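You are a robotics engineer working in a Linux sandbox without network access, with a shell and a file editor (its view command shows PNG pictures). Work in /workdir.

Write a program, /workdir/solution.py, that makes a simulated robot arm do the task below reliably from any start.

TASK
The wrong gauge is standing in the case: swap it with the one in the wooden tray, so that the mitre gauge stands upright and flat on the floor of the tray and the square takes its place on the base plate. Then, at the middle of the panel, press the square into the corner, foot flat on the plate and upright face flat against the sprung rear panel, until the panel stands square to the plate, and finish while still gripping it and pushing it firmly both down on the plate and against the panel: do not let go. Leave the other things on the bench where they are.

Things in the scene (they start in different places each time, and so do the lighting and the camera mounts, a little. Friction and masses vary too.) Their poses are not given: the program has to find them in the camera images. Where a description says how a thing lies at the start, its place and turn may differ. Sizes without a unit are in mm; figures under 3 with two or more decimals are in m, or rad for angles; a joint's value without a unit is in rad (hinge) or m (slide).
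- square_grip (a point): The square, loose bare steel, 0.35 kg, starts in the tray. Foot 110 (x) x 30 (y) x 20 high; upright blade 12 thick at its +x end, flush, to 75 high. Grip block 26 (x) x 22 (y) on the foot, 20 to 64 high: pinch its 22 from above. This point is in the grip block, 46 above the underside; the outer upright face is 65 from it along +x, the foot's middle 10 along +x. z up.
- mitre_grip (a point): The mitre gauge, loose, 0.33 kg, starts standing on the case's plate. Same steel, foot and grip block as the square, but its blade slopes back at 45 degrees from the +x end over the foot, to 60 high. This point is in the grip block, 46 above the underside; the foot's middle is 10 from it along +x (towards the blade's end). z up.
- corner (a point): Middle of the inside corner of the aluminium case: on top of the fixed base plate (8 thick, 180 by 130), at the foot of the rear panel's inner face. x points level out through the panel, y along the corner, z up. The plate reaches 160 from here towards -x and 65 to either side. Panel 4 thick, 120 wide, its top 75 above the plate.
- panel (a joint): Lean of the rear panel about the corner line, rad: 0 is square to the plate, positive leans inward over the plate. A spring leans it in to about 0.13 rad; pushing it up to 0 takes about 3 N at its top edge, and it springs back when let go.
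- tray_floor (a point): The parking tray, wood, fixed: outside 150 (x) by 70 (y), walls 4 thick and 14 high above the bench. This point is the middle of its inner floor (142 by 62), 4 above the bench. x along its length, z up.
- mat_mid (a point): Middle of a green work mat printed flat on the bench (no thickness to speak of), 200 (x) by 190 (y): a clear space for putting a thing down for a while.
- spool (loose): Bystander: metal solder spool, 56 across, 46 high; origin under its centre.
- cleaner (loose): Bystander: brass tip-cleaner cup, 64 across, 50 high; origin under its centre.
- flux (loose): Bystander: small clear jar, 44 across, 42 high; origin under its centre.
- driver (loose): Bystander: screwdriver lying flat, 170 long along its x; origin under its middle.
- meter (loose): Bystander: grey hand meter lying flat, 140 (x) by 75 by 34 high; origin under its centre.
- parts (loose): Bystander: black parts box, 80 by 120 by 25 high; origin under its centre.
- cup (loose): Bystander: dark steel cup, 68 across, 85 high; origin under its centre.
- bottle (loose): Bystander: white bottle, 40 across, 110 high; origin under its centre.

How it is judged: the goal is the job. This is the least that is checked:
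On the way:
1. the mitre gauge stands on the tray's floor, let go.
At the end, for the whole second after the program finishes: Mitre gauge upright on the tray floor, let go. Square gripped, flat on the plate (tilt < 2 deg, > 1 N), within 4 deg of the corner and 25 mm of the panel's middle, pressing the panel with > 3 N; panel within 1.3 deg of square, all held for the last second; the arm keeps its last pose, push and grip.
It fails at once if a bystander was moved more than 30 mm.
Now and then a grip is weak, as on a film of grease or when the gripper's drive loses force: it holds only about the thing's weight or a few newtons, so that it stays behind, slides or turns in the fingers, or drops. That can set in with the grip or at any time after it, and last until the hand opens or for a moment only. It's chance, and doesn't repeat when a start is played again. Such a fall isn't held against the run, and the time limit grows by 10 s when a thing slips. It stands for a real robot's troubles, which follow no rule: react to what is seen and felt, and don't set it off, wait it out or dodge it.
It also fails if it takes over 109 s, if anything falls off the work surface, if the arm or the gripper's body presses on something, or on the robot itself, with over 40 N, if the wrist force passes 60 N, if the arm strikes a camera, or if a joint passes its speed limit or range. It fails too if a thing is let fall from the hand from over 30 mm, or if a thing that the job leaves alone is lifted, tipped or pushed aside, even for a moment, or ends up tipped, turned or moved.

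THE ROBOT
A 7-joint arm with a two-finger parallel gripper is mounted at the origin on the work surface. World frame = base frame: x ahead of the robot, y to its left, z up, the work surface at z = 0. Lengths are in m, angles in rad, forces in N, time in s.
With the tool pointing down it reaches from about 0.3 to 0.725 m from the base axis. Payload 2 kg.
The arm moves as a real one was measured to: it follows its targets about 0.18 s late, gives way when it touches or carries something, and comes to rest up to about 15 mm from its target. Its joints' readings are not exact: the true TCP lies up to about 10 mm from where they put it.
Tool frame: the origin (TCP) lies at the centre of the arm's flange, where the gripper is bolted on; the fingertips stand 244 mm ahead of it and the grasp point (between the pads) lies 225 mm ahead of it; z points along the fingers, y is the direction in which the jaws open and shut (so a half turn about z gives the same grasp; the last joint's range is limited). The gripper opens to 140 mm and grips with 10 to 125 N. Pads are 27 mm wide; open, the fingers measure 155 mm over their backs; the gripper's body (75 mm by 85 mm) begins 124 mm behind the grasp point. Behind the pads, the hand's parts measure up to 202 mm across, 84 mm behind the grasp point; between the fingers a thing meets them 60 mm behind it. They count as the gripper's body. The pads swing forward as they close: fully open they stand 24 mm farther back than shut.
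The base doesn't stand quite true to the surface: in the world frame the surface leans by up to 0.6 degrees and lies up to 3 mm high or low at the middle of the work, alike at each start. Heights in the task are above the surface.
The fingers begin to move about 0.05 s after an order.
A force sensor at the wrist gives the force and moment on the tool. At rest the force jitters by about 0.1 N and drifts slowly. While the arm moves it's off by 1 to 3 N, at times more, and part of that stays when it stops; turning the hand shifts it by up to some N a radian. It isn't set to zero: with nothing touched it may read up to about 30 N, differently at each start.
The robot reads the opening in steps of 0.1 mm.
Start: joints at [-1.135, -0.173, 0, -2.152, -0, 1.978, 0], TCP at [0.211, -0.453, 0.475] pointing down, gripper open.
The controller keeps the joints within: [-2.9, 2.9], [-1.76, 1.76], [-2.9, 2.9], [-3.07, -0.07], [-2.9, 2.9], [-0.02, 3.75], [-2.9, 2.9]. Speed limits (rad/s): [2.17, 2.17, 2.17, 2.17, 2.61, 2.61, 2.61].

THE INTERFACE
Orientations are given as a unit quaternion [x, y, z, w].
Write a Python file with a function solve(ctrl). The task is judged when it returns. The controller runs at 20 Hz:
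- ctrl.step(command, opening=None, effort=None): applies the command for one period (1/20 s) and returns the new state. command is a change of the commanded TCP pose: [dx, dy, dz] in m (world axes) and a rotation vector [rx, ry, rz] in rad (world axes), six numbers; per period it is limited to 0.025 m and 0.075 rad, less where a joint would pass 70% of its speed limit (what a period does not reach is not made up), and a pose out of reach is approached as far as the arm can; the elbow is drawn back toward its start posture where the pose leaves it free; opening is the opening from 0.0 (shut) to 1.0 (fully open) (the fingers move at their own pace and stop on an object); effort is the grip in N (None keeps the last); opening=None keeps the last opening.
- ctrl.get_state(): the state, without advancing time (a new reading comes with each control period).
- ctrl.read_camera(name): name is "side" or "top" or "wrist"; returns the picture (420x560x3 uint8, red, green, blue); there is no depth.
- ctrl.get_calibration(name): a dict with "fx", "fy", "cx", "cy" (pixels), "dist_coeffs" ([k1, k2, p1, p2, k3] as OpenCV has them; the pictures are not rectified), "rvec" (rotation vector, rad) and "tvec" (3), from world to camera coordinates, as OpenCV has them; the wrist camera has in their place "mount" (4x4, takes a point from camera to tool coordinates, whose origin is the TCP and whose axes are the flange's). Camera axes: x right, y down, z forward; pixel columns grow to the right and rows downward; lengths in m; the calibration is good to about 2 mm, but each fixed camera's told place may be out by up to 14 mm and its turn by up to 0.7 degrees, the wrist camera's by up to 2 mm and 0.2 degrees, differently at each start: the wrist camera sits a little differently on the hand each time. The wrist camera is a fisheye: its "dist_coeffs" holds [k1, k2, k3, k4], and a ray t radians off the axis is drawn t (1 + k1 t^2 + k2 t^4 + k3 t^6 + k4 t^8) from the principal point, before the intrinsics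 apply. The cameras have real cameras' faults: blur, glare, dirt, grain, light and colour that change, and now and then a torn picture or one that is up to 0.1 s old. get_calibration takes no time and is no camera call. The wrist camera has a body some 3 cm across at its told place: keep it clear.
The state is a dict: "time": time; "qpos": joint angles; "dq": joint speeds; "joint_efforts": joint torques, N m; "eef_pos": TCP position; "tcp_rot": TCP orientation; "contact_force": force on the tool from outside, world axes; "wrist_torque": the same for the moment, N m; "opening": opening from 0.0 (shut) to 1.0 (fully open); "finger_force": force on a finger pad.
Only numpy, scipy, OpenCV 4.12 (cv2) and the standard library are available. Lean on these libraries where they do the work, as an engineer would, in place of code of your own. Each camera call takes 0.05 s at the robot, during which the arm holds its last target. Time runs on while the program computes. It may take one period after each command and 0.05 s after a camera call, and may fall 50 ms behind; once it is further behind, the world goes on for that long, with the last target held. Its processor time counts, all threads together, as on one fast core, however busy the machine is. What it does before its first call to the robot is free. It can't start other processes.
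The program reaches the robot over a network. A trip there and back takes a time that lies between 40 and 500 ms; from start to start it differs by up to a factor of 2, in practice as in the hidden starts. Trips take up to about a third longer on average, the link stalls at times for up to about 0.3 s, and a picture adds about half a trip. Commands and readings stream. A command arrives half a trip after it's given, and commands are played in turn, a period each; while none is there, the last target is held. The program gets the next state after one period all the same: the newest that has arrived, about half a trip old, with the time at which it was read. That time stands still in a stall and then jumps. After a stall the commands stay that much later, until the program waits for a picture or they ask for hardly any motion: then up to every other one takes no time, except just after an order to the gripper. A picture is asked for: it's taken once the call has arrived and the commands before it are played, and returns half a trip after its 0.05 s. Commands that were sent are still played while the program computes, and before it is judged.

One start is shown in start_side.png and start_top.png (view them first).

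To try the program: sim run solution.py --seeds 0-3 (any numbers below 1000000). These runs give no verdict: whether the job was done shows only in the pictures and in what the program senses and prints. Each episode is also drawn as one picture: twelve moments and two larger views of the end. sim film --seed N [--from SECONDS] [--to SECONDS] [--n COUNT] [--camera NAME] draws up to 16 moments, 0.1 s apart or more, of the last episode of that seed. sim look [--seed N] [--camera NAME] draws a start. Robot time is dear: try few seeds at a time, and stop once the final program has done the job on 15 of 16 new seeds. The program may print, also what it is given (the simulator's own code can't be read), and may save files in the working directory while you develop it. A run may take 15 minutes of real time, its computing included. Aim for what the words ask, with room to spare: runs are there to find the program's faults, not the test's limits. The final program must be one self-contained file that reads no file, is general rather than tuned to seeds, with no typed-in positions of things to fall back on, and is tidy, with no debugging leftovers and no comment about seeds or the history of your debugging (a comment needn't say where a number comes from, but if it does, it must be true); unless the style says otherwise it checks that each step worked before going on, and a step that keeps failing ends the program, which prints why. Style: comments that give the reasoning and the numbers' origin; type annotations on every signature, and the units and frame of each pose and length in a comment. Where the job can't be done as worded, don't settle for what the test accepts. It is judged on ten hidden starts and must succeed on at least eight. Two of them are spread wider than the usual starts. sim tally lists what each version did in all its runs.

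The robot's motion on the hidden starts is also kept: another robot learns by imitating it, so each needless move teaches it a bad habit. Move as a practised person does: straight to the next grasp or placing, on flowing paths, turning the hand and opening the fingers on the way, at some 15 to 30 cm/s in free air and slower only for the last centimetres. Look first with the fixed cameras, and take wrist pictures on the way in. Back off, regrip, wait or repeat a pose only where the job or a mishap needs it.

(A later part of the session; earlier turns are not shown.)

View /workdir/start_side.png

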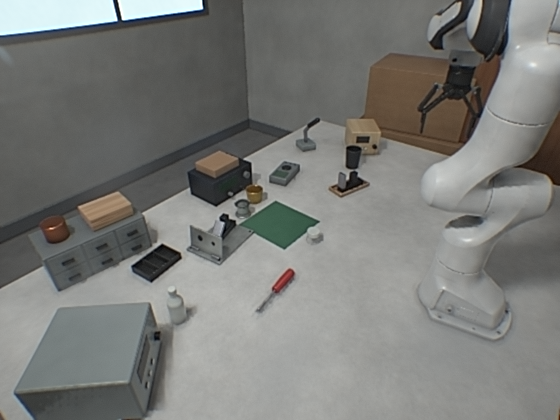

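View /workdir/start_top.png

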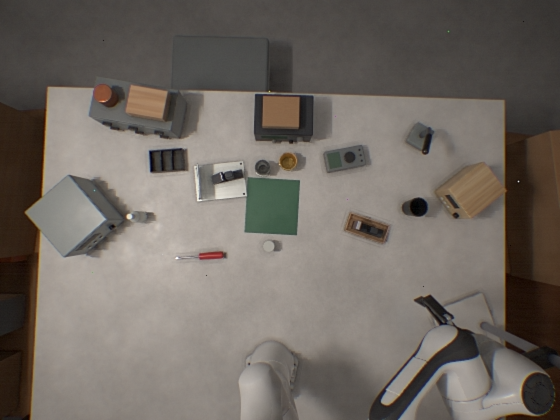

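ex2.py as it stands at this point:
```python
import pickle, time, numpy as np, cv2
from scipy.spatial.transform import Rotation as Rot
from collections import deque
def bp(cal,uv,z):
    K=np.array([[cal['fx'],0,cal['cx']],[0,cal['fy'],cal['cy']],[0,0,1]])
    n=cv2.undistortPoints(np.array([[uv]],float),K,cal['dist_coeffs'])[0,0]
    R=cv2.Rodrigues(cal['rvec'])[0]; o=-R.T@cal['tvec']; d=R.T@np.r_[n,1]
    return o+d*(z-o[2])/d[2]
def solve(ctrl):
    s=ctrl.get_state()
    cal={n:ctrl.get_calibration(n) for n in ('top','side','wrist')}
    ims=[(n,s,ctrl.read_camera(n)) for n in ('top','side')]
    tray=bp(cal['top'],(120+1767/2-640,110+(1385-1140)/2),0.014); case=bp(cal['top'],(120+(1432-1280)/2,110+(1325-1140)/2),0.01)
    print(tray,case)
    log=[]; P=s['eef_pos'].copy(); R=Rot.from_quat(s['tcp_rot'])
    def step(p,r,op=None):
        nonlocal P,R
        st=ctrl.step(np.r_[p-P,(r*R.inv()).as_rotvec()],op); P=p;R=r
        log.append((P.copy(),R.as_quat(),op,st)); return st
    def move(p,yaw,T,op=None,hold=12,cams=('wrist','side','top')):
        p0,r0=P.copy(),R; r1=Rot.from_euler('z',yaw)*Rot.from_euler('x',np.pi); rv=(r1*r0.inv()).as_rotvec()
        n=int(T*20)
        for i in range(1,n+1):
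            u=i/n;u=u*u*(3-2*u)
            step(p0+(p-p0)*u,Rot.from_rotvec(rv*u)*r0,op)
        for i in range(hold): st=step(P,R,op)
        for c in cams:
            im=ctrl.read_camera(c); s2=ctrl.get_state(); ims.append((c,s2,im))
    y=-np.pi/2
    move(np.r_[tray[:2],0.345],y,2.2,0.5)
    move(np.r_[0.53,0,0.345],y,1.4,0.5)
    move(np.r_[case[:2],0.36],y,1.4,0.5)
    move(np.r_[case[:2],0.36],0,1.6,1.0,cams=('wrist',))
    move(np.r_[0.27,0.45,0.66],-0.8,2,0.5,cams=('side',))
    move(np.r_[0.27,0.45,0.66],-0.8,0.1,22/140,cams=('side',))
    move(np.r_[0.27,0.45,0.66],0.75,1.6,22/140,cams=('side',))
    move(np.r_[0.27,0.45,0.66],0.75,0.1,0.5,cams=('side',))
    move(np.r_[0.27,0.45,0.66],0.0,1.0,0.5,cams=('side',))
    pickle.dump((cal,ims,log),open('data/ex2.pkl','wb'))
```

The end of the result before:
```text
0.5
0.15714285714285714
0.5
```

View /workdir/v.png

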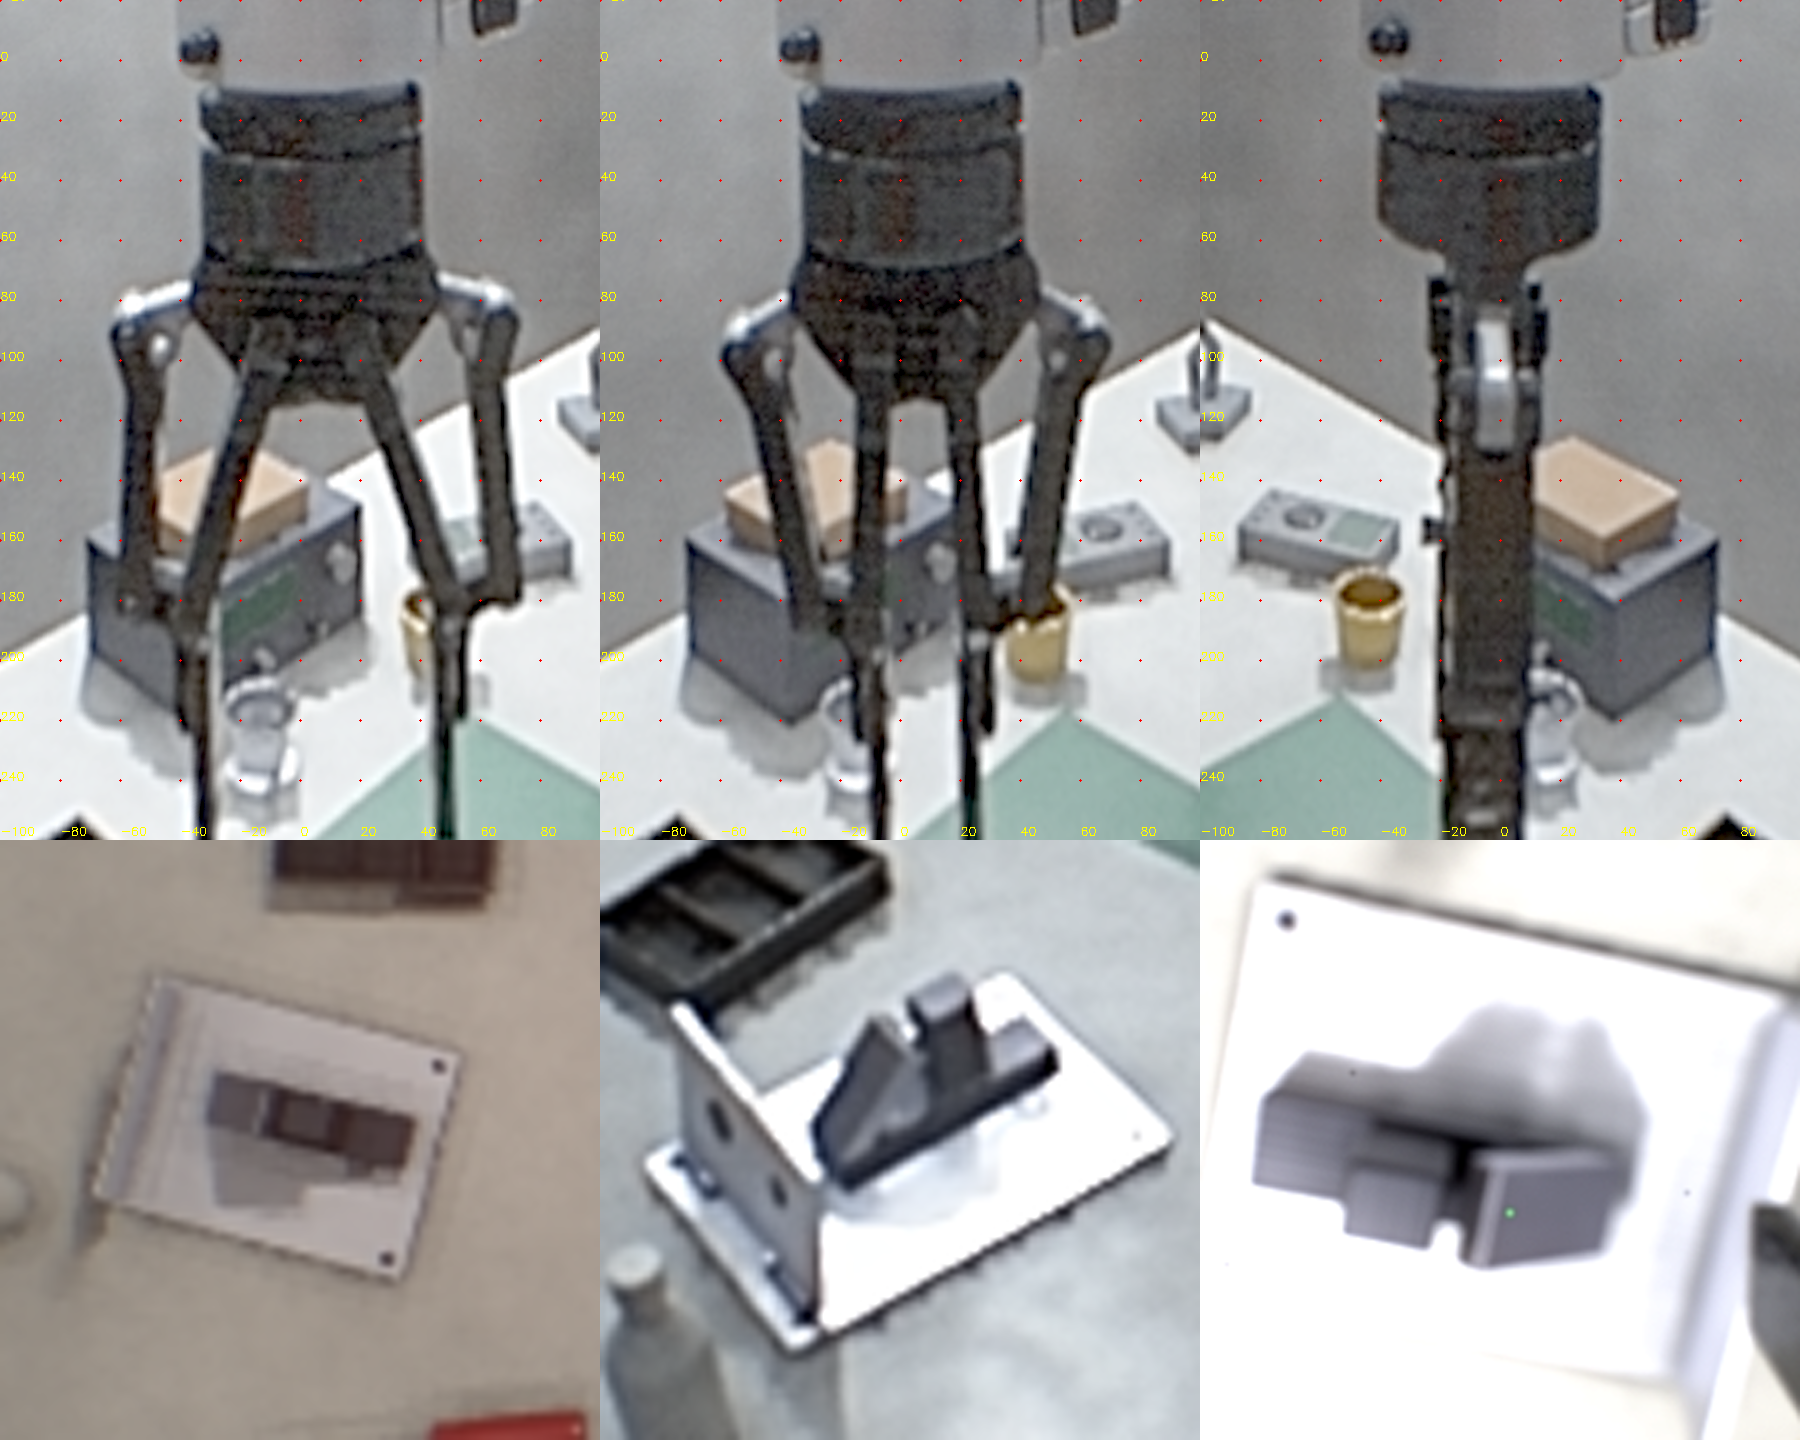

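```bash
cd /workdir; cat > p1.py <<'E'
from __future__ import annotations

from dataclasses import dataclass
from typing import Any, Callable, Iterable, Sequence

import cv2
import numpy as np
from scipy.optimize import least_squares
from scipy.spatial import ConvexHull
from scipy.spatial.transform import Rotation
from scipy.stats import qmc

cv2.setNumThreads(1)  # all threads' time is charged, so more of them gain nothing

Array = np.ndarray
MM = 1e-3


class Failure(Exception):
    """The job cannot go on; the message says why."""


# ------------------------------------------------------------------------------ poses
def pose(x: float = 0.0, y: float = 0.0, z: float = 0.0, yaw: float = 0.0) -> Array:
    """A level pose: place in m, turn about z in rad."""
    return twist(np.array([x, y, z, 0.0, 0.0, yaw]))


def twist(v: Array) -> Array:
    """The pose made of a shift (m) and a rotation vector (rad)."""
    t = np.eye(4)
    t[:3, :3] = cv2.Rodrigues(np.asarray(v[3:], float))[0]
    t[:3, 3] = v[:3]
    return t


def nudged(t: Array, v: Array) -> Array:
    """Pose t shifted (m) and turned about its own origin (rad) by v, in world axes."""
    out = t.copy()
    out[:3, :3] = twist(v)[:3, :3] @ t[:3, :3]
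    out[:3, 3] += v[:3]
    return out


def gap(a: Array, b: Array) -> Array:
    """The v for which nudged(a, v) is b."""
    return np.r_[b[:3, 3] - a[:3, 3], Rotation.from_matrix(b[:3, :3] @ a[:3, :3].T).as_rotvec()]


def apply(t: Array, points: Array) -> Array:
    """Points (m) of t's own frame, in the frame that t is given in."""
    return points @ t[:3, :3].T + t[:3, 3]


def inv(t: Array) -> Array:
    """The inverse pose."""
    return np.linalg.inv(t)


def heading(t: Array) -> float:
    """Direction of a pose's x axis about the vertical, rad."""
    return float(np.arctan2(t[1, 0], t[0, 0]))


# Link twist (rad), length and offset (m) of a Franka Panda, in Craig's convention; they
# reproduce the TCP pose that this arm reports for its joint readings.
LINKS = ((0, 0, 0.333), (-np.pi / 2, 0, 0), (np.pi / 2, 0, 0.316), (np.pi / 2, 0.0825, 0),
         (-np.pi / 2, -0.0825, 0.384), (np.pi / 2, 0, 0), (np.pi / 2, 0.088, 0.107))


def link_poses(joints: Array) -> list[Array]:
    """World poses of the seven links for joint angles in rad; the last is the TCP."""
    out = [np.eye(4)]
    for (alpha, a, d), q in zip(LINKS, joints):
        ca, sa, c, s = np.cos(alpha), np.sin(alpha), np.cos(q), np.sin(q)
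        out.append(out[-1] @ np.array([[c, -s, 0, a], [s * ca, c * ca, -sa, -d * sa],
                                       [s * sa, c * sa, ca, d * ca], [0, 0, 0, 1]]))
    return out[1:]


# ----------------------------------------------------------------------------- models
PLAIN, DARK, WOOD, GREEN = range(4)  # how a solid's outline stands out from what is behind it


class Model:
    """A thing as convex solids, with points strung along their edges (m, its own frame)."""

    def __init__(self, solids: Sequence[tuple[Array, int]], spacing: float = 5 * MM,
                 crease_weight: float = 0.4) -> None:
        """solids: corner points (mm) and the look of each; spacing of the edge points in m."""
        self.crease_weight = crease_weight  # edges inside the outline show less dependably
        self.corners = np.vstack([corners for corners, _ in solids]) * MM
        self.planes = []
        rows = []
        for corners, look in solids:
            hull = ConvexHull(corners * MM)
            self.planes.append(np.unique(hull.equations.round(6), axis=0))
            for i, k in np.argwhere(hull.neighbors > np.arange(len(hull.simplices))[:, None]):
                n1, n2 = hull.equations[[i, hull.neighbors[i, k]], :3]
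                if n1 @ n2 < 0.999:  # not a mere diagonal across one face
                    a, b = hull.points[np.delete(hull.simplices[i], k)]
                    count = max(1, round(np.linalg.norm(b - a) / spacing))
                    share = (np.arange(count)[:, None] + 0.5) / count
                    rows.append(np.c_[a + share * (b - a), np.tile(np.r_[(b - a) / count, n1, n2, look], (count, 1))])
        table = np.vstack(rows)
        self.points, self.steps, self.normal1, self.normal2 = np.split(table[:, :12], 4, axis=1)
        self.looks = table[:, 12].astype(int)

    def cuts(self, eye: Array, points: Array, reach: float) -> Array:
        """Whether the sight line to each point meets a solid within reach times its length."""
        hit = np.zeros(len(points), bool)
        for planes in self.planes:
            slope = (points - eye) @ planes[:, :3].T
            along = -(planes[:, :3] @ eye + planes[:, 3]) / np.where(slope == 0, 1e-12, slope)
            enter = np.where(slope < 0, along, 0).max(axis=1)
            hit |= enter < np.where(slope >= 0, along, np.inf).min(axis=1).clip(max=reach)
        return hit


def box(x: tuple[float, float], y: tuple[float, float], z: tuple[float, float]) -> Array:
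    """Corners of a box with the given ranges."""
    return np.array([(i, j, k) for i in x for j in y for k in z], float)


def slab(profile: Sequence[tuple[float, float]], width: float) -> Array:
    """Corners of an (x, z) profile drawn out to a width along y."""
    return np.array([(x, y, z) for x, z in profile for y in (-width / 2, width / 2)], float)


def hand_model(opening: float) -> Model:
    """The black gripper in the tool frame, for an opening in m.

    Each pad rides on a 100 mm parallelogram. Sizes (mm) are those of a Robotiq 2F-140,
    which this gripper matches in close pictures and in the sizes given for it."""
    swing = np.arcsin((opening / MM / 2 - 5) / 100)
    along, across = np.array([np.sin(swing), np.cos(swing)]), np.array([np.cos(swing), -np.sin(swing)])
    inner, outer = np.array([12.7, 72.4]), np.array([30.6, 65.9])  # (y, z) of the pivots
    knuckle, elbow = inner + 100 * along, outer + 18.8 * along + 25.6 * across

    def bar(a: Array, b: Array, thickness: float, width: float) -> Array:
        side = np.array([b[1] - a[1], a[0] - b[0]]) * thickness / 2 / np.linalg.norm(b - a)
        return slab([a + side, a - side, b + side, b - side], width)[:, [1, 0, 2]]

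    finger = [bar(inner, knuckle, 11, 35), bar(elbow, outer + 103 * along, 12, 27),
              bar(knuckle + (-4, 6.7), knuckle + (-4, 71.7), 7.5, 27),
              bar(knuckle + (0, -5), knuckle + (0, 36), 7, 27)]
    ring = np.linspace(0, 2 * np.pi, 12, endpoint=False)
    body = [np.array([(37.5 * np.cos(a), 37.5 * np.sin(a), z) for a in ring for z in (0, 52)]),
            slab([(-36, 52), (36, 52), (-42, 66), (42, 66), (-22, 96), (22, 96)], 36)[:, [1, 0, 2]]]
    solids = body + finger + [part * (1, -1, 1) for part in finger]
    return Model([(part, DARK) for part in solids], spacing=7 * MM, crease_weight=0.0)


# Sizes in mm, from the task. A gauge's frame lies on its underside, below the grip point;
# the tray's is tray_floor, the case's is corner and the mat's is mat_mid.
GAUGE_BASE = [(box((-45, 65), (-15, 15), (0, 20)), DARK), (box((-13, 13), (-11, 11), (20, 64)), DARK)]
LEAN = 0.13  # rad, the panel at rest
MODELS = {
    "square": Model(GAUGE_BASE + [(box((53, 65), (-15, 15), (20, 75)), PLAIN)], 4 * MM),
    "mitre": Model(GAUGE_BASE + [(slab([(65, 20), (25, 60), (18, 53), (51, 20)], 30), PLAIN)], 4 * MM),
    "tray": Model([(box((-75, 75), (-35, 35), (-4, 10)), WOOD)], crease_weight=0.0),
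    "case": Model([(box((-160, 20), (-65, 65), (-8, 0)), PLAIN),
                   (slab([(0, 0), (4, 0), (-75 * LEAN, 74.4), (4 - 75 * LEAN, 75)], 120), PLAIN)], 6 * MM),
    "mat": Model([(box((-100, 100), (-95, 95), (-0.1, 0)), GREEN)], 8 * MM, crease_weight=0.0),
}
HEIGHT = {"square": 4 * MM, "mitre": 8 * MM, "tray": 4 * MM, "case": 8 * MM, "mat": 0.0}  # m above the bench at the start
Placed = tuple[Model, Array]  # a model and its world pose


# ----------------------------------------------------------------------------- vision
@dataclass
class Camera:
    """A fixed camera: its calibration and its world pose."""
    lens: dict[str, Any]
    at: Array

    def project(self, points: Array) -> Array:
        """Pixels of world points (m). Written out, as cv2.projectPoints spends most of its time on derivatives."""
        p = (points - self.at[:3, 3]) @ self.at[:3, :3]
        x, y = p[..., 0] / p[..., 2], p[..., 1] / p[..., 2]
        k1, k2, p1, p2, k3 = self.lens["dist_coeffs"]
        r2 = x * x + y * y
        radial = 1 + r2 * (k1 + r2 * (k2 + r2 * k3))
        u = x * radial + 2 * p1 * x * y + p2 * (r2 + 2 * x * x)
        v = y * radial + 2 * p2 * x * y + p1 * (r2 + 2 * y * y)
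        return np.stack([self.lens["fx"] * u + self.lens["cx"], self.lens["fy"] * v + self.lens["cy"]], axis=-1)


def edge_maps(image: Array) -> list[Array]:
    """For each look, a two-channel map of edge strength and direction.

    Each is divided by the contrast round about, so that lighting and exposure matter little."""
    level = np.log(cv2.GaussianBlur(image.astype(np.float32), (0, 0), 0.7) + 25)
    red, green, blue = cv2.split(level)
    maps = []
    for channel, blur, floor in ((-(red + green + blue) / 3, 0.3, 0.02), (red - blue, 0.8, 0.02),
                                 (green - (red + blue) / 2, 0.8, 0.02)):
        channel = cv2.GaussianBlur(channel, (0, 0), blur)
        gx, gy = (cv2.Scharr(channel, cv2.CV_32F, dx, 1 - dx, scale=1 / 32) for dx in (1, 0))
        contrast = np.sqrt(cv2.GaussianBlur(gx * gx + gy * gy, (0, 0), 2.5) + floor ** 2)
        maps.append(cv2.merge([gx / contrast, gy / contrast]))
    gx, gy = cv2.split(maps[0])
    size = np.sqrt(gx * gx + gy * gy) + 1e-6
    # Doubling the angle makes bright-to-dark and dark-to-bright edges count alike.
    return [cv2.merge([(gx * gx - gy * gy) / size, 2 * gx * gy / size])] + maps


@dataclass
class View:
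    """A picture's edge maps and the camera that took it."""
    camera: Camera
    maps: list[Array]


def edge_weights(inward: Array, looks: Array) -> Array:
    """What the edge maps should show at edges with these unit normals, which point into the thing."""
    doubled = np.c_[inward[:, 0] ** 2 - inward[:, 1] ** 2, 2 * inward[:, 0] * inward[:, 1]]
    return np.where((looks == PLAIN)[:, None], doubled, inward)


class Outline:
    """The edges of a posed model that a view can see, ready to be tried at nearby poses."""

    def __init__(self, view: View, model: Model, at: Array, others: Sequence[Placed]) -> None:
        eye = apply(inv(at), view.camera.at[:3, 3])
        sight = model.points - eye
        facing1, facing2 = ((n * sight).sum(axis=1) < 0 for n in (model.normal1, model.normal2))
        keep = np.flatnonzero(facing1 | facing2)
        outward = np.cross(model.steps[keep], sight[keep])
        outward *= np.sign((outward * (model.normal1 + model.normal2)[keep]).sum(axis=1))[:, None]
        outward /= np.linalg.norm(outward, axis=1)[:, None] + 1e-12
        beside = model.points[keep] + 1.0 * MM * outward
        crease = (facing1 & facing2)[keep] | model.cuts(eye, beside, np.inf)
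        weight = np.where(crease, model.crease_weight, 1.0) * ~model.cuts(eye, model.points[keep], 0.998)
        world = apply(at, model.points[keep])
        for other, other_at in others:
            to_other = inv(other_at)
            weight *= ~other.cuts(apply(to_other, view.camera.at[:3, 3]), apply(to_other, world), 0.998)
        seen = weight > 0
        keep, world, beside, crease, weight = keep[seen], world[seen], beside[seen], crease[seen], weight[seen]

        project = view.camera.project
        self.view, self.pixels = view, project(world)
        tangent = project(world + model.steps[keep] @ at[:3, :3].T) - self.pixels
        length = np.linalg.norm(tangent, axis=1) + 1e-9
        inward = tangent[:, ::-1] * (1, -1) / length[:, None]
        inward *= np.sign((inward * (self.pixels - project(apply(at, beside)))).sum(axis=1))[:, None]
        self.looks = np.where(crease, PLAIN, model.looks[keep])
        self.weights = (edge_weights(inward, self.looks) * (weight * length)[:, None]).astype(np.float32)
        self.length = float((weight * length).sum())  # pixels of edge in sight
        motions = [np.broadcast_to(axis, world.shape) for axis in np.eye(3)]
        motions += [np.cross(axis, world - at[:3, 3]) for axis in np.eye(3)]
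        self.flow = (project(world + 1e-4 * np.array(motions)) - self.pixels) / 1e-4  # pixels per m or rad

    def support(self, nudges: Array) -> Array:
        """Summed edge strength under the outline, for each row of nudges (see nudged)."""
        total = np.zeros(len(nudges))
        for look in np.unique(self.looks):
            part = self.looks == look
            flow = self.flow[:, part].reshape(6, -1).astype(np.float32)
            where = (nudges.astype(np.float32) @ flow).reshape(len(nudges), -1, 2) + self.pixels[part].astype(np.float32)
            found = cv2.remap(self.view.maps[look], where, None, cv2.INTER_LINEAR)
            total += found.reshape(len(nudges), -1) @ self.weights[part].ravel()
        return total


SCATTER = 2 * qmc.Sobol(6, seed=0).random(4096) - 1  # evenly spread trial nudges, within +-1
SCATTER[0] = 0
GRAIN = np.array([3 * MM] * 3 + [0.05] * 3)  # m and rad: nudges that move a gauge's outline by about a pixel


def level_span(shift: float, turn: float) -> Array:
    """Search span for a thing that stays level: +-shift (m) in x and y, +-turn (rad) about z."""
    return np.array([shift, shift, 0, 0, 0, turn])


def fit(views: Sequence[View], model: Model, at: Array, span: Array,
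        others: Sequence[Placed] = ()) -> tuple[Array, float]:
    """The world pose within +-span of at that suits the views best, and its score.

    The score is the mean edge strength along the outline: about 1 on the thing, under 0.4 off it."""
    cells = np.prod(np.maximum(1, 2 * span / GRAIN))
    rounds = [(span, int(np.clip(2 * cells, 128, len(SCATTER))))]
    rounds += [(np.minimum(span, GRAIN) * scale, 128) for scale in (1.0, 0.5, 0.25, 0.1)]
    outlines, best, score = [], np.zeros(6), 0.0
    for index, (spread, count) in enumerate(rounds):
        if index < 2:  # the outline is linear in the nudge, so it is redrawn after the wide round
            at, best = nudged(at, best), np.zeros(6)
            outlines = [Outline(view, model, at, others) for view in views]
        nudges = best + SCATTER[:count] * spread
        support = sum(outline.support(nudges) for outline in outlines)
        best = nudges[np.argmax(support)]
        score = support.max() / (sum(outline.length for outline in outlines) + 10)
    return nudged(at, best), float(score)


class PlanView:
    """The bench ahead of the robot as the top camera sees it, redrawn as a map."""
    CELL = 4 * MM  # about one pixel of the top camera
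    ORIGIN = np.array([0.16, -0.72])  # m, world x and y of the first cell
    SIZE = (170, 360)  # cells in x and y: the arm's reach and a margin

    def __init__(self, image: Array, camera: Camera, height: float) -> None:
        """height: world z (m) of the plane that is drawn true to scale."""
        x, y = np.meshgrid(*(o + self.CELL * np.arange(n) for o, n in zip(self.ORIGIN, self.SIZE)))
        where = camera.project(np.dstack([x, y, np.full_like(x, height)])).astype(np.float32)
        self.maps = edge_maps(cv2.remap(image, where, None, cv2.INTER_LINEAR, borderMode=cv2.BORDER_REPLICATE))
        self.reachable = (np.hypot(x, y) > 0.27) & (np.hypot(x, y) < 0.78)

    def rectangles(self, size: tuple[float, float], look: int, count: int) -> list[tuple[float, float, float]]:
        """World x, y (m) and turn (rad) of the likeliest rectangles of this size (m) and look."""
        half = np.array(size) / 2 / self.CELL
        radius = int(np.hypot(*half)) + 3
        share = np.linspace(-1, 1, 80)[:, None]
        inward = np.repeat([(1, 0), (-1, 0), (0, 1), (0, -1)], len(share), axis=0)
        rim = (np.tile(share, (4, 1)) * inward[:, ::-1] - inward) * half
        length = np.abs(inward[:, ::-1]) @ half
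        turns = np.arange(0, np.pi, 1.6 / np.hypot(*half))  # the corners move by 1.6 cells a step
        scores = []
        for turn in turns:
            rotation = pose(yaw=turn)[:2, :2]
            column, row = np.round(rim @ rotation.T).astype(int).T + radius
            kernel = np.zeros((2 * radius + 1, 2 * radius + 1, 2), np.float32)
            np.add.at(kernel, (row, column), edge_weights(inward @ rotation.T, np.full(len(rim), look)) * length[:, None])
            scores.append(sum(cv2.filter2D(self.maps[look][..., c], -1, kernel[..., c], borderType=cv2.BORDER_CONSTANT) for c in (0, 1)))
        best, which = np.max(scores, axis=0) * self.reachable, np.argmax(scores, axis=0)
        peaks = np.argwhere((best == cv2.dilate(best, np.ones((5, 5), np.uint8))) & (best > 0))
        peaks = peaks[np.argsort(-best[tuple(peaks.T)])[:count]]
        return [(*(self.ORIGIN + self.CELL * np.array([column, row])), turns[which[row, column]]) for row, column in peaks]
E
cat > dv.py <<'E'
import cv2,numpy as np
def draw(im,outlines,center,half,scale=5):
    x0,y0=int(center[0]-half),int(center[1]-half)
    c=cv2.getRectSubPix(np.ascontiguousarray(im[...,::-1]),(2*half,2*half),(x0+half-.5,y0+half-.5))
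    c=cv2.resize(c,None,fx=scale,fy=scale,interpolation=cv2.INTER_CUBIC)
    cols=[(0,255,255),(0,0,255),(255,0,0),(255,0,255)]
    for o in outlines:
        for p,l in zip(o.pixels,o.looks):
            q=(p-(x0,y0)+.5)*scale-.5
            cv2.circle(c,(int(round(q[0])),int(round(q[1]))),1,cols[l],-1)
    return c
def grid(ims,n):
    ims=list(ims)
    while len(ims)%n: ims.append(np.zeros_like(ims[0]))
    return np.vstack([np.hstack(ims[i:i+n]) for i in range(0,len(ims),n)])
E
cat > t1.py <<'E'
from p1 import *; from dv import *; import pickle,time
def cam(c): return Camera(c,inv(twist(np.r_[c['tvec'],c['rvec']])))
cal,ims,log=pickle.load(open('data/ex2.pkl','rb'))
out=[]
for k in (12,13,14,15,16,1,0,3,6,9,4,10):
    n,s,im=ims[k]; t=time.time(); v=View(cam(cal[n]),edge_maps(im)); t1=time.time(); m=hand_model(s['opening']*.14); t2=time.time(); T=link_poses(s['qpos'])[-1]
    F,sc=fit([v],m,T,np.array([.03,.03,.03,0,0,0]));F,sc=fit([v],m,F,np.array([.004,.004,.004,.02,.02,.02])); t3=time.time()
    print(k,n,sc,(gap(T,F)*1000).round(1),t1-t,t2-t1,t3-t2)
    o=Outline(v,m,F,()); h=120 if k>11 else 48
    out.append(draw(im,[o],o.pixels.mean(0),h,240//h))
cv2.imwrite('v.png',grid(out,4))
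E
OMP_NUM_THREADS=1 python t1.py
```

View /workdir/v.png

```text
12 side 0.813030115255126 [ 15.  -19.1 -19.3  20.2  53.   19.9] 0.016269922256469727 0.0083465576171875 0.025801658630371094
13 side 0.8904271654727299 [ 14.  -18.  -17.2   2.5  33.9  12.8] 0.01147007942199707 0.007981300354003906 0.02003622055053711
14 side 0.8832740368055237 [ 28.7 -35.3 -30.  -34.1 -20.   11.3] 0.008532524108886719 0.008092880249023438 0.014848709106445312
15 side 0.9053548058433267 [ 25.3 -31.7 -28.  -11.4   2.9  29.2] 0.007394313812255859 0.008297204971313477 0.015497446060180664
16 side 0.6582384343985554 [ 20.6 -28.2 -26.9  -6.1   7.1 -22.7] 0.012354612350463867 0.008435487747192383 0.01661992073059082
1 side 0.7987140698731213 [ 14.  -24.8 -20.1   4.1  -0.7 -41.2] 0.00795602798461914 0.007760047912597656 0.020201444625854492
0 top 0.589321449157645 [-12.6 -10.8 -26.8 -30.3 -35.1  34.4] 0.00865793228149414 0.0075740814208984375 0.013978719711303711
3 side 0.7505531819762292 [ 20.2 -36.2 -30.   25.9   0.7  19.7] 0.007361412048339844 0.0077784061431884766 0.018372535705566406
6 side 0.8035414302895857 [ 23.5 -30.1 -31.4   0.7  15.4  37.9] 0.007156848907470703 0.00834512710571289 0.017199039459228516
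9 side 0.6066769742403612 [ 36.1 -32.2 -34.2 -34.7 -28.   22.1] 0.0084686279296875 0.008028745651245117 0.015231609344482422
4 top 0.23899586368109652 [ -6.  -12.2 -20.6   9.4  -2.7   6.8] 0.006871700286865234 0.008579015731811523 0.016661643981933594
10 top 0.2169554225196018 [-28.6 -30.9 -27.1  12.2  43.2 -22. ] 0.006369113922119141 0.007810115814208984 0.013927936553955078
```

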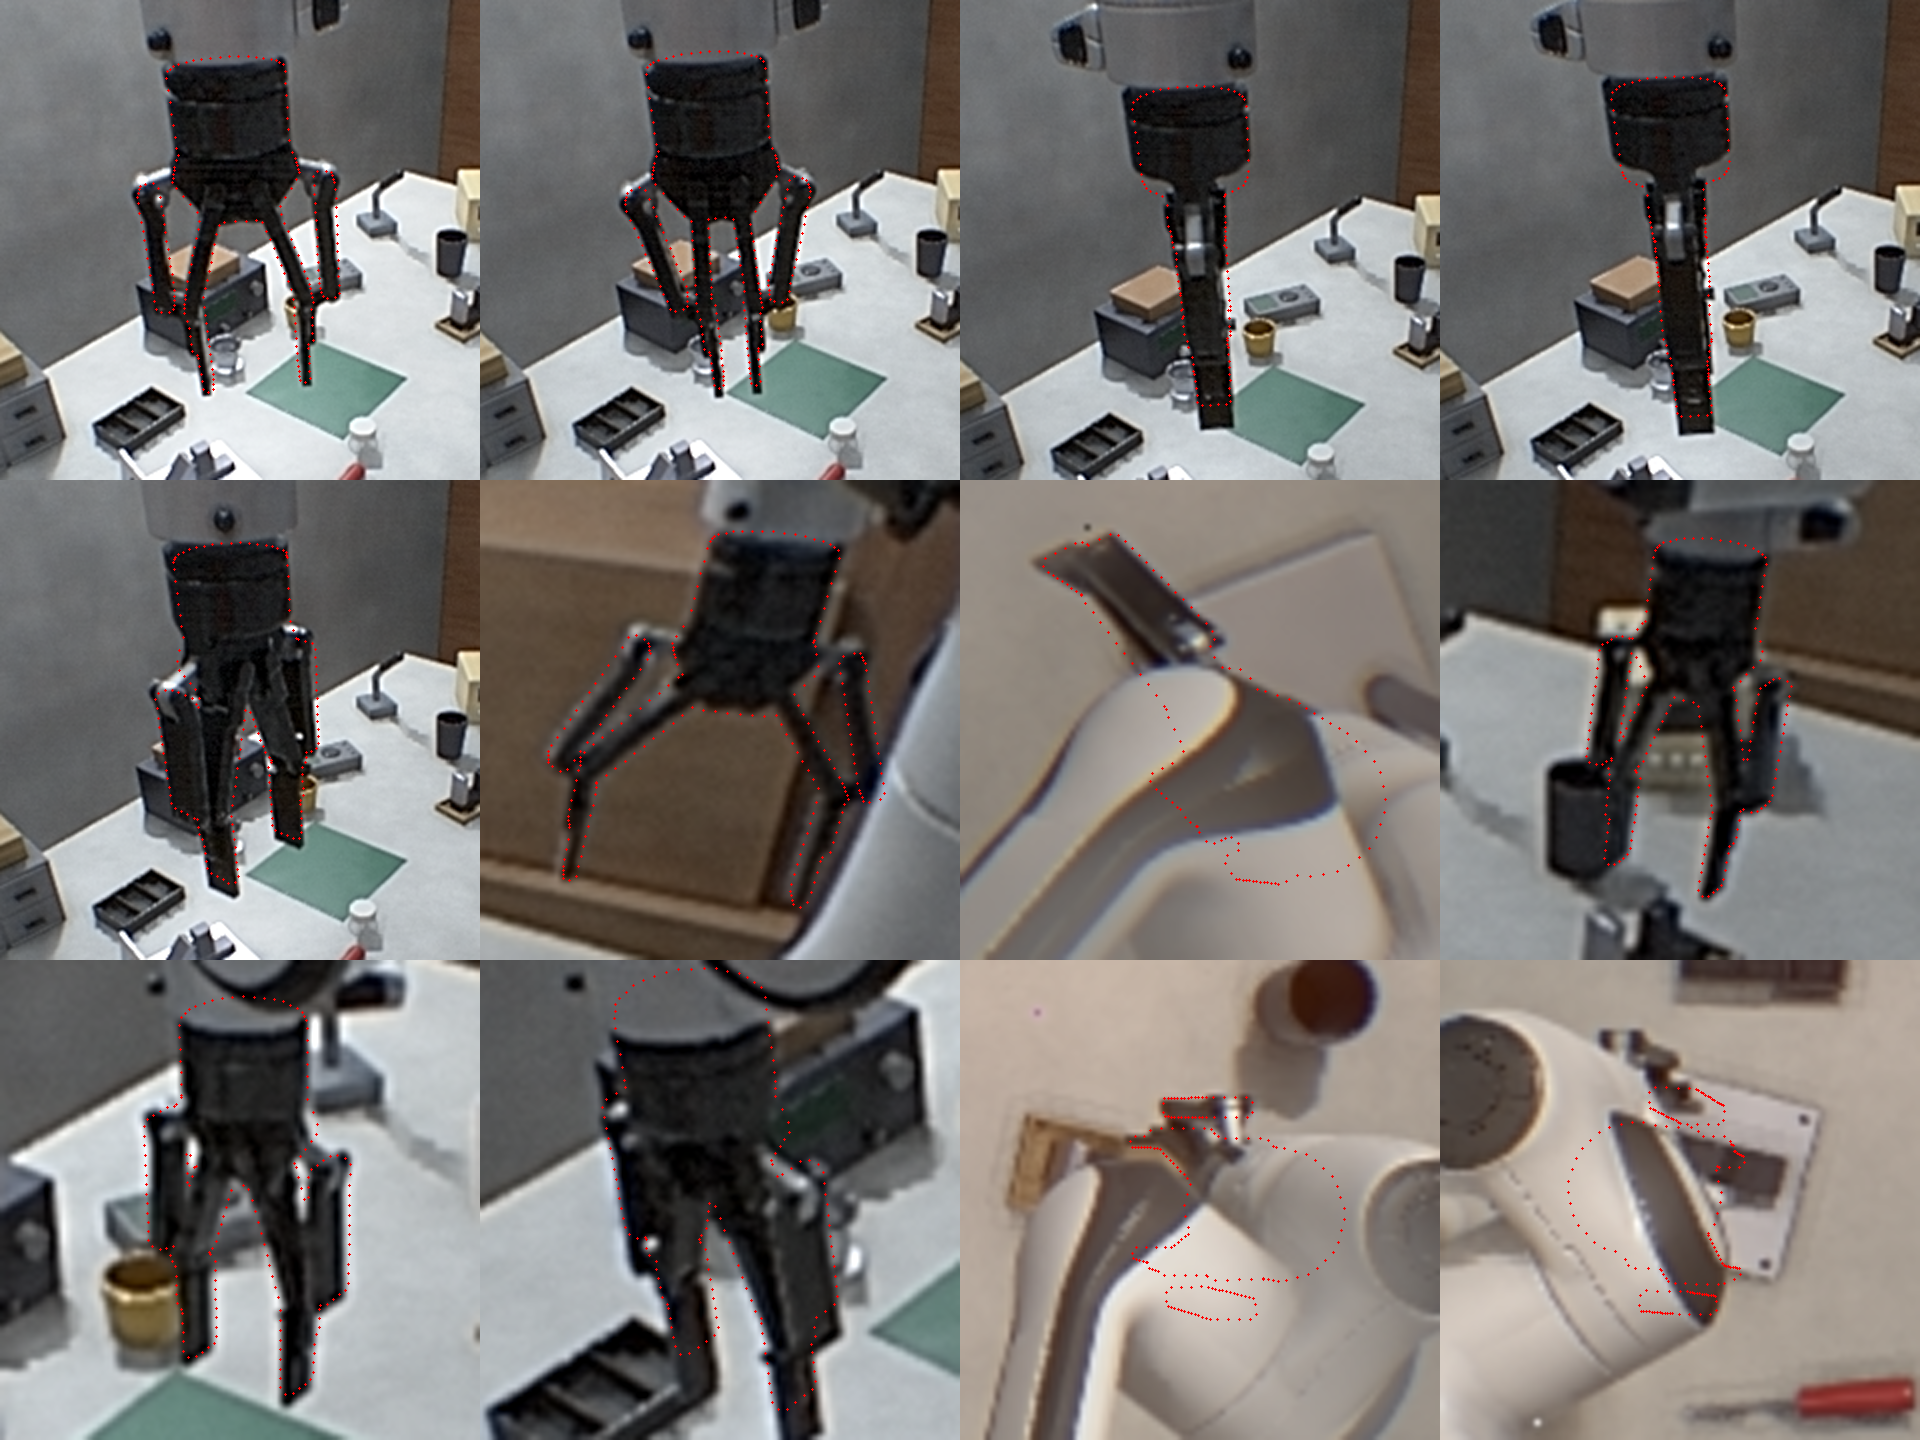

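```bash
cd /workdir; cat > t2.py <<'E'
from p1 import *; import pickle
def cam(c): return Camera(c,inv(twist(np.r_[c['tvec'],c['rvec']])))
cal,ims,log=pickle.load(open('data/ex2.pkl','rb'))
q0,qt,qm,qc=[ims[k][1]['qpos'] for k in (0,3,6,9)]
sig=np.r_[[.007]*3,[.006]*3,[.007]*3,[.006]*3,[.004]*7,.002,.006,.006,[1]*9]
base={'tray':(.446,-.325,-1.4+np.pi),'mat':(.53,0,0),'case':(.55,.37,1.4)}
kp={'tray':np.array([[.06,0,.01],[-.06,0,.01]]),'mat':np.array([[.1,0,0],[-.1,0,0],[0,.1,0],[0,-.1,0]]),'case':np.array([[0,.06,.03],[0,-.06,.03],[-.15,0,0]])}
def thing(x,n):
    i=22+3*list(base).index(n); a=np.array(base[n])+x[i:i+3]
    return pose(a[0],a[1],x[19]+x[20]*(a[0]-.5)+x[21]*a[1],a[2])
def obs(x,hands):
    C={n:Camera(cal[n],nudged(cam(cal[n]).at,x[6*i:6*i+6])) for i,n in enumerate(('top','side'))}
    r=[C[c].project(apply(thing(x,n),kp[n])).ravel()/.5 for c in C for n in base]
    r+=[C[c].project(apply(link_poses(q+x[12:19])[-1],np.array([[0,0,.15]]))).ravel()/.4 for c,q in hands]
    return np.concatenate(r)
def rel(x): return np.concatenate([apply(link_poses(q+x[12:19])[-1],np.array([0,0,.28]))-thing(x,n)[:3,3] for q,n in((qt,'tray'),(qc,'case'))])
def jac(f): return np.array([(f(1e-6*e)-f(0*e))/1e-6 for e in np.eye(len(sig))]).T
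for name,h in (('none',[]),('start side',[('side',q0)]),('start both',[('side',q0),('top',q0)]),('hover',[('side',qt)]),('hover+ss',[('side',qt),('side',q0)]),('hover+sb',[('side',qt),('side',q0),('top',q0)]),('2hover+ss',[('side',qt),('side',qc),('side',q0)]),('2hover+sb',[('side',qt),('side',qc),('side',q0),('top',q0)])):
    J=jac(lambda x:obs(x,h)); P=np.linalg.inv(J.T@J+np.diag(sig**-2.)); G=jac(rel)
    print(name,(np.sqrt(np.diag(G@P@G.T))*1000).round(1))
E
python t2.py
```

```text
none [8.  8.  3.7 7.7 7.4 3.9]
start side [3.4 5.5 2.8 5.9 6.1 3.6]
start both [2.6 2.9 2.5 5.6 5.  3.5]
hover [2.8 4.6 2.7 5.  5.2 3.4]
hover+ss [2.6 4.4 2.6 4.8 4.6 3.3]
hover+sb [2.  2.7 2.1 4.7 4.1 3.1]
2hover+ss [2.4 3.7 2.5 3.1 2.9 3.2]
2hover+sb [1.6 2.3 2.1 2.9 2.8 3. ]
```

```bash
cd /workdir; python - <<'E'
s=open('p1.py').read()
s=s.replace('''def hand_model(opening: float) -> Model:
    """The black gripper in the tool frame, for an opening in m.
''','''HP=dict(a=11,b=12,c=27,d=35,e=103,f=7.5,g=52,h=96,i=22,j=42,k=36,l=0,m=36,n=0,o=0,p=7,q=0,r=37.5,s=27)
def hand_model(opening: float, one_finger: bool = False) -> Model:
    """The black gripper in the tool frame, for an opening in m; or only its finger on the -y side.
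''')
a=s.index("    finger = [bar(");b=s.index("# Sizes in mm, from the task")
s=s[:a]+'''    h=HP
    finger = [bar(inner, knuckle+(h['q'],0), h['a'], h['d']), bar(elbow+(h['n'],h['l']), outer + h['e'] * along+(h['o'],0), h['b'], h['c']),
              bar(knuckle + (-4, 6.7), knuckle + (-4, 71.7), h['f'], h['s']),
              bar(knuckle + (0, -5), knuckle + (0, h['m']), h['p'], 27)]
    solids = [(part * (1, -1, 1), DARK) for part in finger]
    if not one_finger:
        ring = np.linspace(0, 2 * np.pi, 12, endpoint=False)
        drum = np.array([(np.cos(a), np.sin(a), z) for a in ring for z in (0, 1)])
        palm = slab([(-36, 50), (36, 50), (-h['j'], 66), (h['j'], 66), (-h['i'], h['h']), (h['i'], h['h'])], h['k'])[:, [1, 0, 2]]
        solids += [(part, DARK) for part in finger + [palm, drum * (h['r'], h['r'], h['g'])]]
        solids += [(drum * (44, 44, -90), SCREEN)]  # the arm's last link
    return Model(solids, spacing=7 * MM, crease_weight=0.0)


'''+s[b:]
s=s.replace('''PLAIN, DARK, WOOD, GREEN = range(4)  # how a solid's outline stands out from what is behind it''','''# How a solid's outline stands out from what is behind it; a SCREEN only hides things.
PLAIN, DARK, WOOD, GREEN, SCREEN = range(5)''')
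s=s.replace("if n1 @ n2 < 0.999:  # not","if look != SCREEN and n1 @ n2 < 0.999:  # not")
a=s.index("    level = np.log(cv2");b=s.index("    gx, gy = cv2.split(maps[0])")
s=s[:a]+'''    red, green, blue = cv2.split(cv2.GaussianBlur(image.astype(np.float32), (0, 0), 0.7))
    grey = (red + green + blue) / 3
    floor = 0.02 * (cv2.GaussianBlur(grey, (0, 0), 2.5) + 25)  # fainter steps than 2% a pixel are grain
    maps = []
    for channel in (-grey, red - blue, green - (red + blue) / 2):
        if maps:  # colour is grainier than brightness, and is taken as a share of it
            channel = cv2.GaussianBlur(channel / (grey + 25), (0, 0), 0.8) * floor / 0.02
        gx, gy = (cv2.Scharr(channel, cv2.CV_32F, dx, 1 - dx, scale=1 / 32) for dx in (1, 0))
        contrast = np.sqrt(cv2.GaussianBlur(gx * gx + gy * gy, (0, 0), 2.5) + floor ** 2)
        maps.append(cv2.merge([gx / contrast, gy / contrast]))
'''+s[b:]
s=s.replace('''        others: Sequence[Placed] = ()) -> tuple[Array, float]:
    """The world pose within +-span of at that suits the views best, and its score.
''','''        others: Sequence[Placed] = (), axes: Array = np.eye(3)) -> tuple[Array, float]:
    """The world pose within +-span (m and rad, along axes) of at that suits the views best, and its score.
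''')
s=s.replace("nudges = best + SCATTER[:count] * spread","nudges = best + (SCATTER[:count] * spread) @ np.kron(np.eye(2), axes.T)")
open('p1.py','w').write(s)
E
cat > t1.py <<'E'
from p1 import *; from dv import *; import pickle,time
def cam(c): return Camera(c,inv(twist(np.r_[c['tvec'],c['rvec']])))
cal,ims,log=pickle.load(open('data/ex2.pkl','rb'))
ks=(12,13,14,15,16,1,0,3,6,9)
V={k:View(cam(cal[ims[k][0]]),edge_maps(ims[k][2])) for k in ks}
def run(show=False):
    out=[];tot=0
    for k in ks:
        n,s,im=ims[k]; v=V[k]; m=hand_model(s['opening']*.14,n=='top'); T=link_poses(s['qpos'])[-1]
        ray=apply(T,np.array([0,0,.15]))-v.camera.at[:3,3]; A=Rotation.align_vectors(ray[None],[[0,0,1]])[0].as_matrix()
        T2=nudged(T,np.r_[ray/np.linalg.norm(ray)*.006,0,0,0])
        F,sc=fit([v],m,T2,np.array([.03,.03,0,0,0,0]),axes=A);F,sc=fit([v],m,F,np.array([.003,.003,0,0,0,.015]),axes=A); tot+=sc
        if show:
            print(k,n,round(sc,2),(gap(T,F)*1000).round(1))
            o=Outline(v,m,F,()); h=120 if k>11 else 48
            out.append(draw(im,[o],o.pixels.mean(0),h,240//h))
    if show: cv2.imwrite('v.png',grid(out,4))
    return tot
best=run()
for step in (2,1):
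    for key in HP:
        for d in (step,-step):
            while True:
                HP[key]+=d; t=run()
                if t>best+.005: best=t
                else: HP[key]-=d; break
    print(best,HP)
run(True)
E
OMP_NUM_THREADS=1 python t1.py
```

View /workdir/v.png

```text
10.030754632687119 {'a': 9, 'b': 6, 'c': 21, 'd': 27, 'e': 103, 'f': 3.5, 'g': 50, 'h': 96, 'i': 20, 'j': 40, 'k': 36, 'l': 2, 'm': 36, 'n': -2, 'o': 0, 'p': 11, 'q': 0, 'r': 37.5, 's': 27}
10.312331447316831 {'a': 9, 'b': 8, 'c': 21, 'd': 27, 'e': 101, 'f': 4.5, 'g': 50, 'h': 96, 'i': 19, 'j': 37, 'k': 36, 'l': 2, 'm': 34, 'n': -2, 'o': 0, 'p': 11, 'q': 0, 'r': 37.5, 's': 26}
12 side 1.02 [ -2.2  -2.3 -12.6 -15.   14.   11.3]
13 side 1.03 [ -1.6  -2.8 -11.1 -15.2  14.2  11.5]
14 side 1.19 [  0.7  -5.   -5.2 -15.9  15.   12.1]
15 side 1.22 [  0.8  -5.1  -5.  -16.3  15.3  12.4]
16 side 0.93 [ -2.4  -2.5 -12.5 -14.9  14.   11.3]
1 side 1.0 [  8.   -0.4 -11.8   0.    0.    0. ]
0 top 0.86 [ 2.1 -5.  -5.   8.4 14.4 29.9]
3 side 0.97 [  3.6   0.5 -11.8   2.6  -5.6  -2.9]
6 side 1.11 [  0.5   0.5 -11.9  -7.6   9.8   7.3]
9 side 0.98 [ -3.5   0.2 -14.4  -9.8   7.6   8.8]
```

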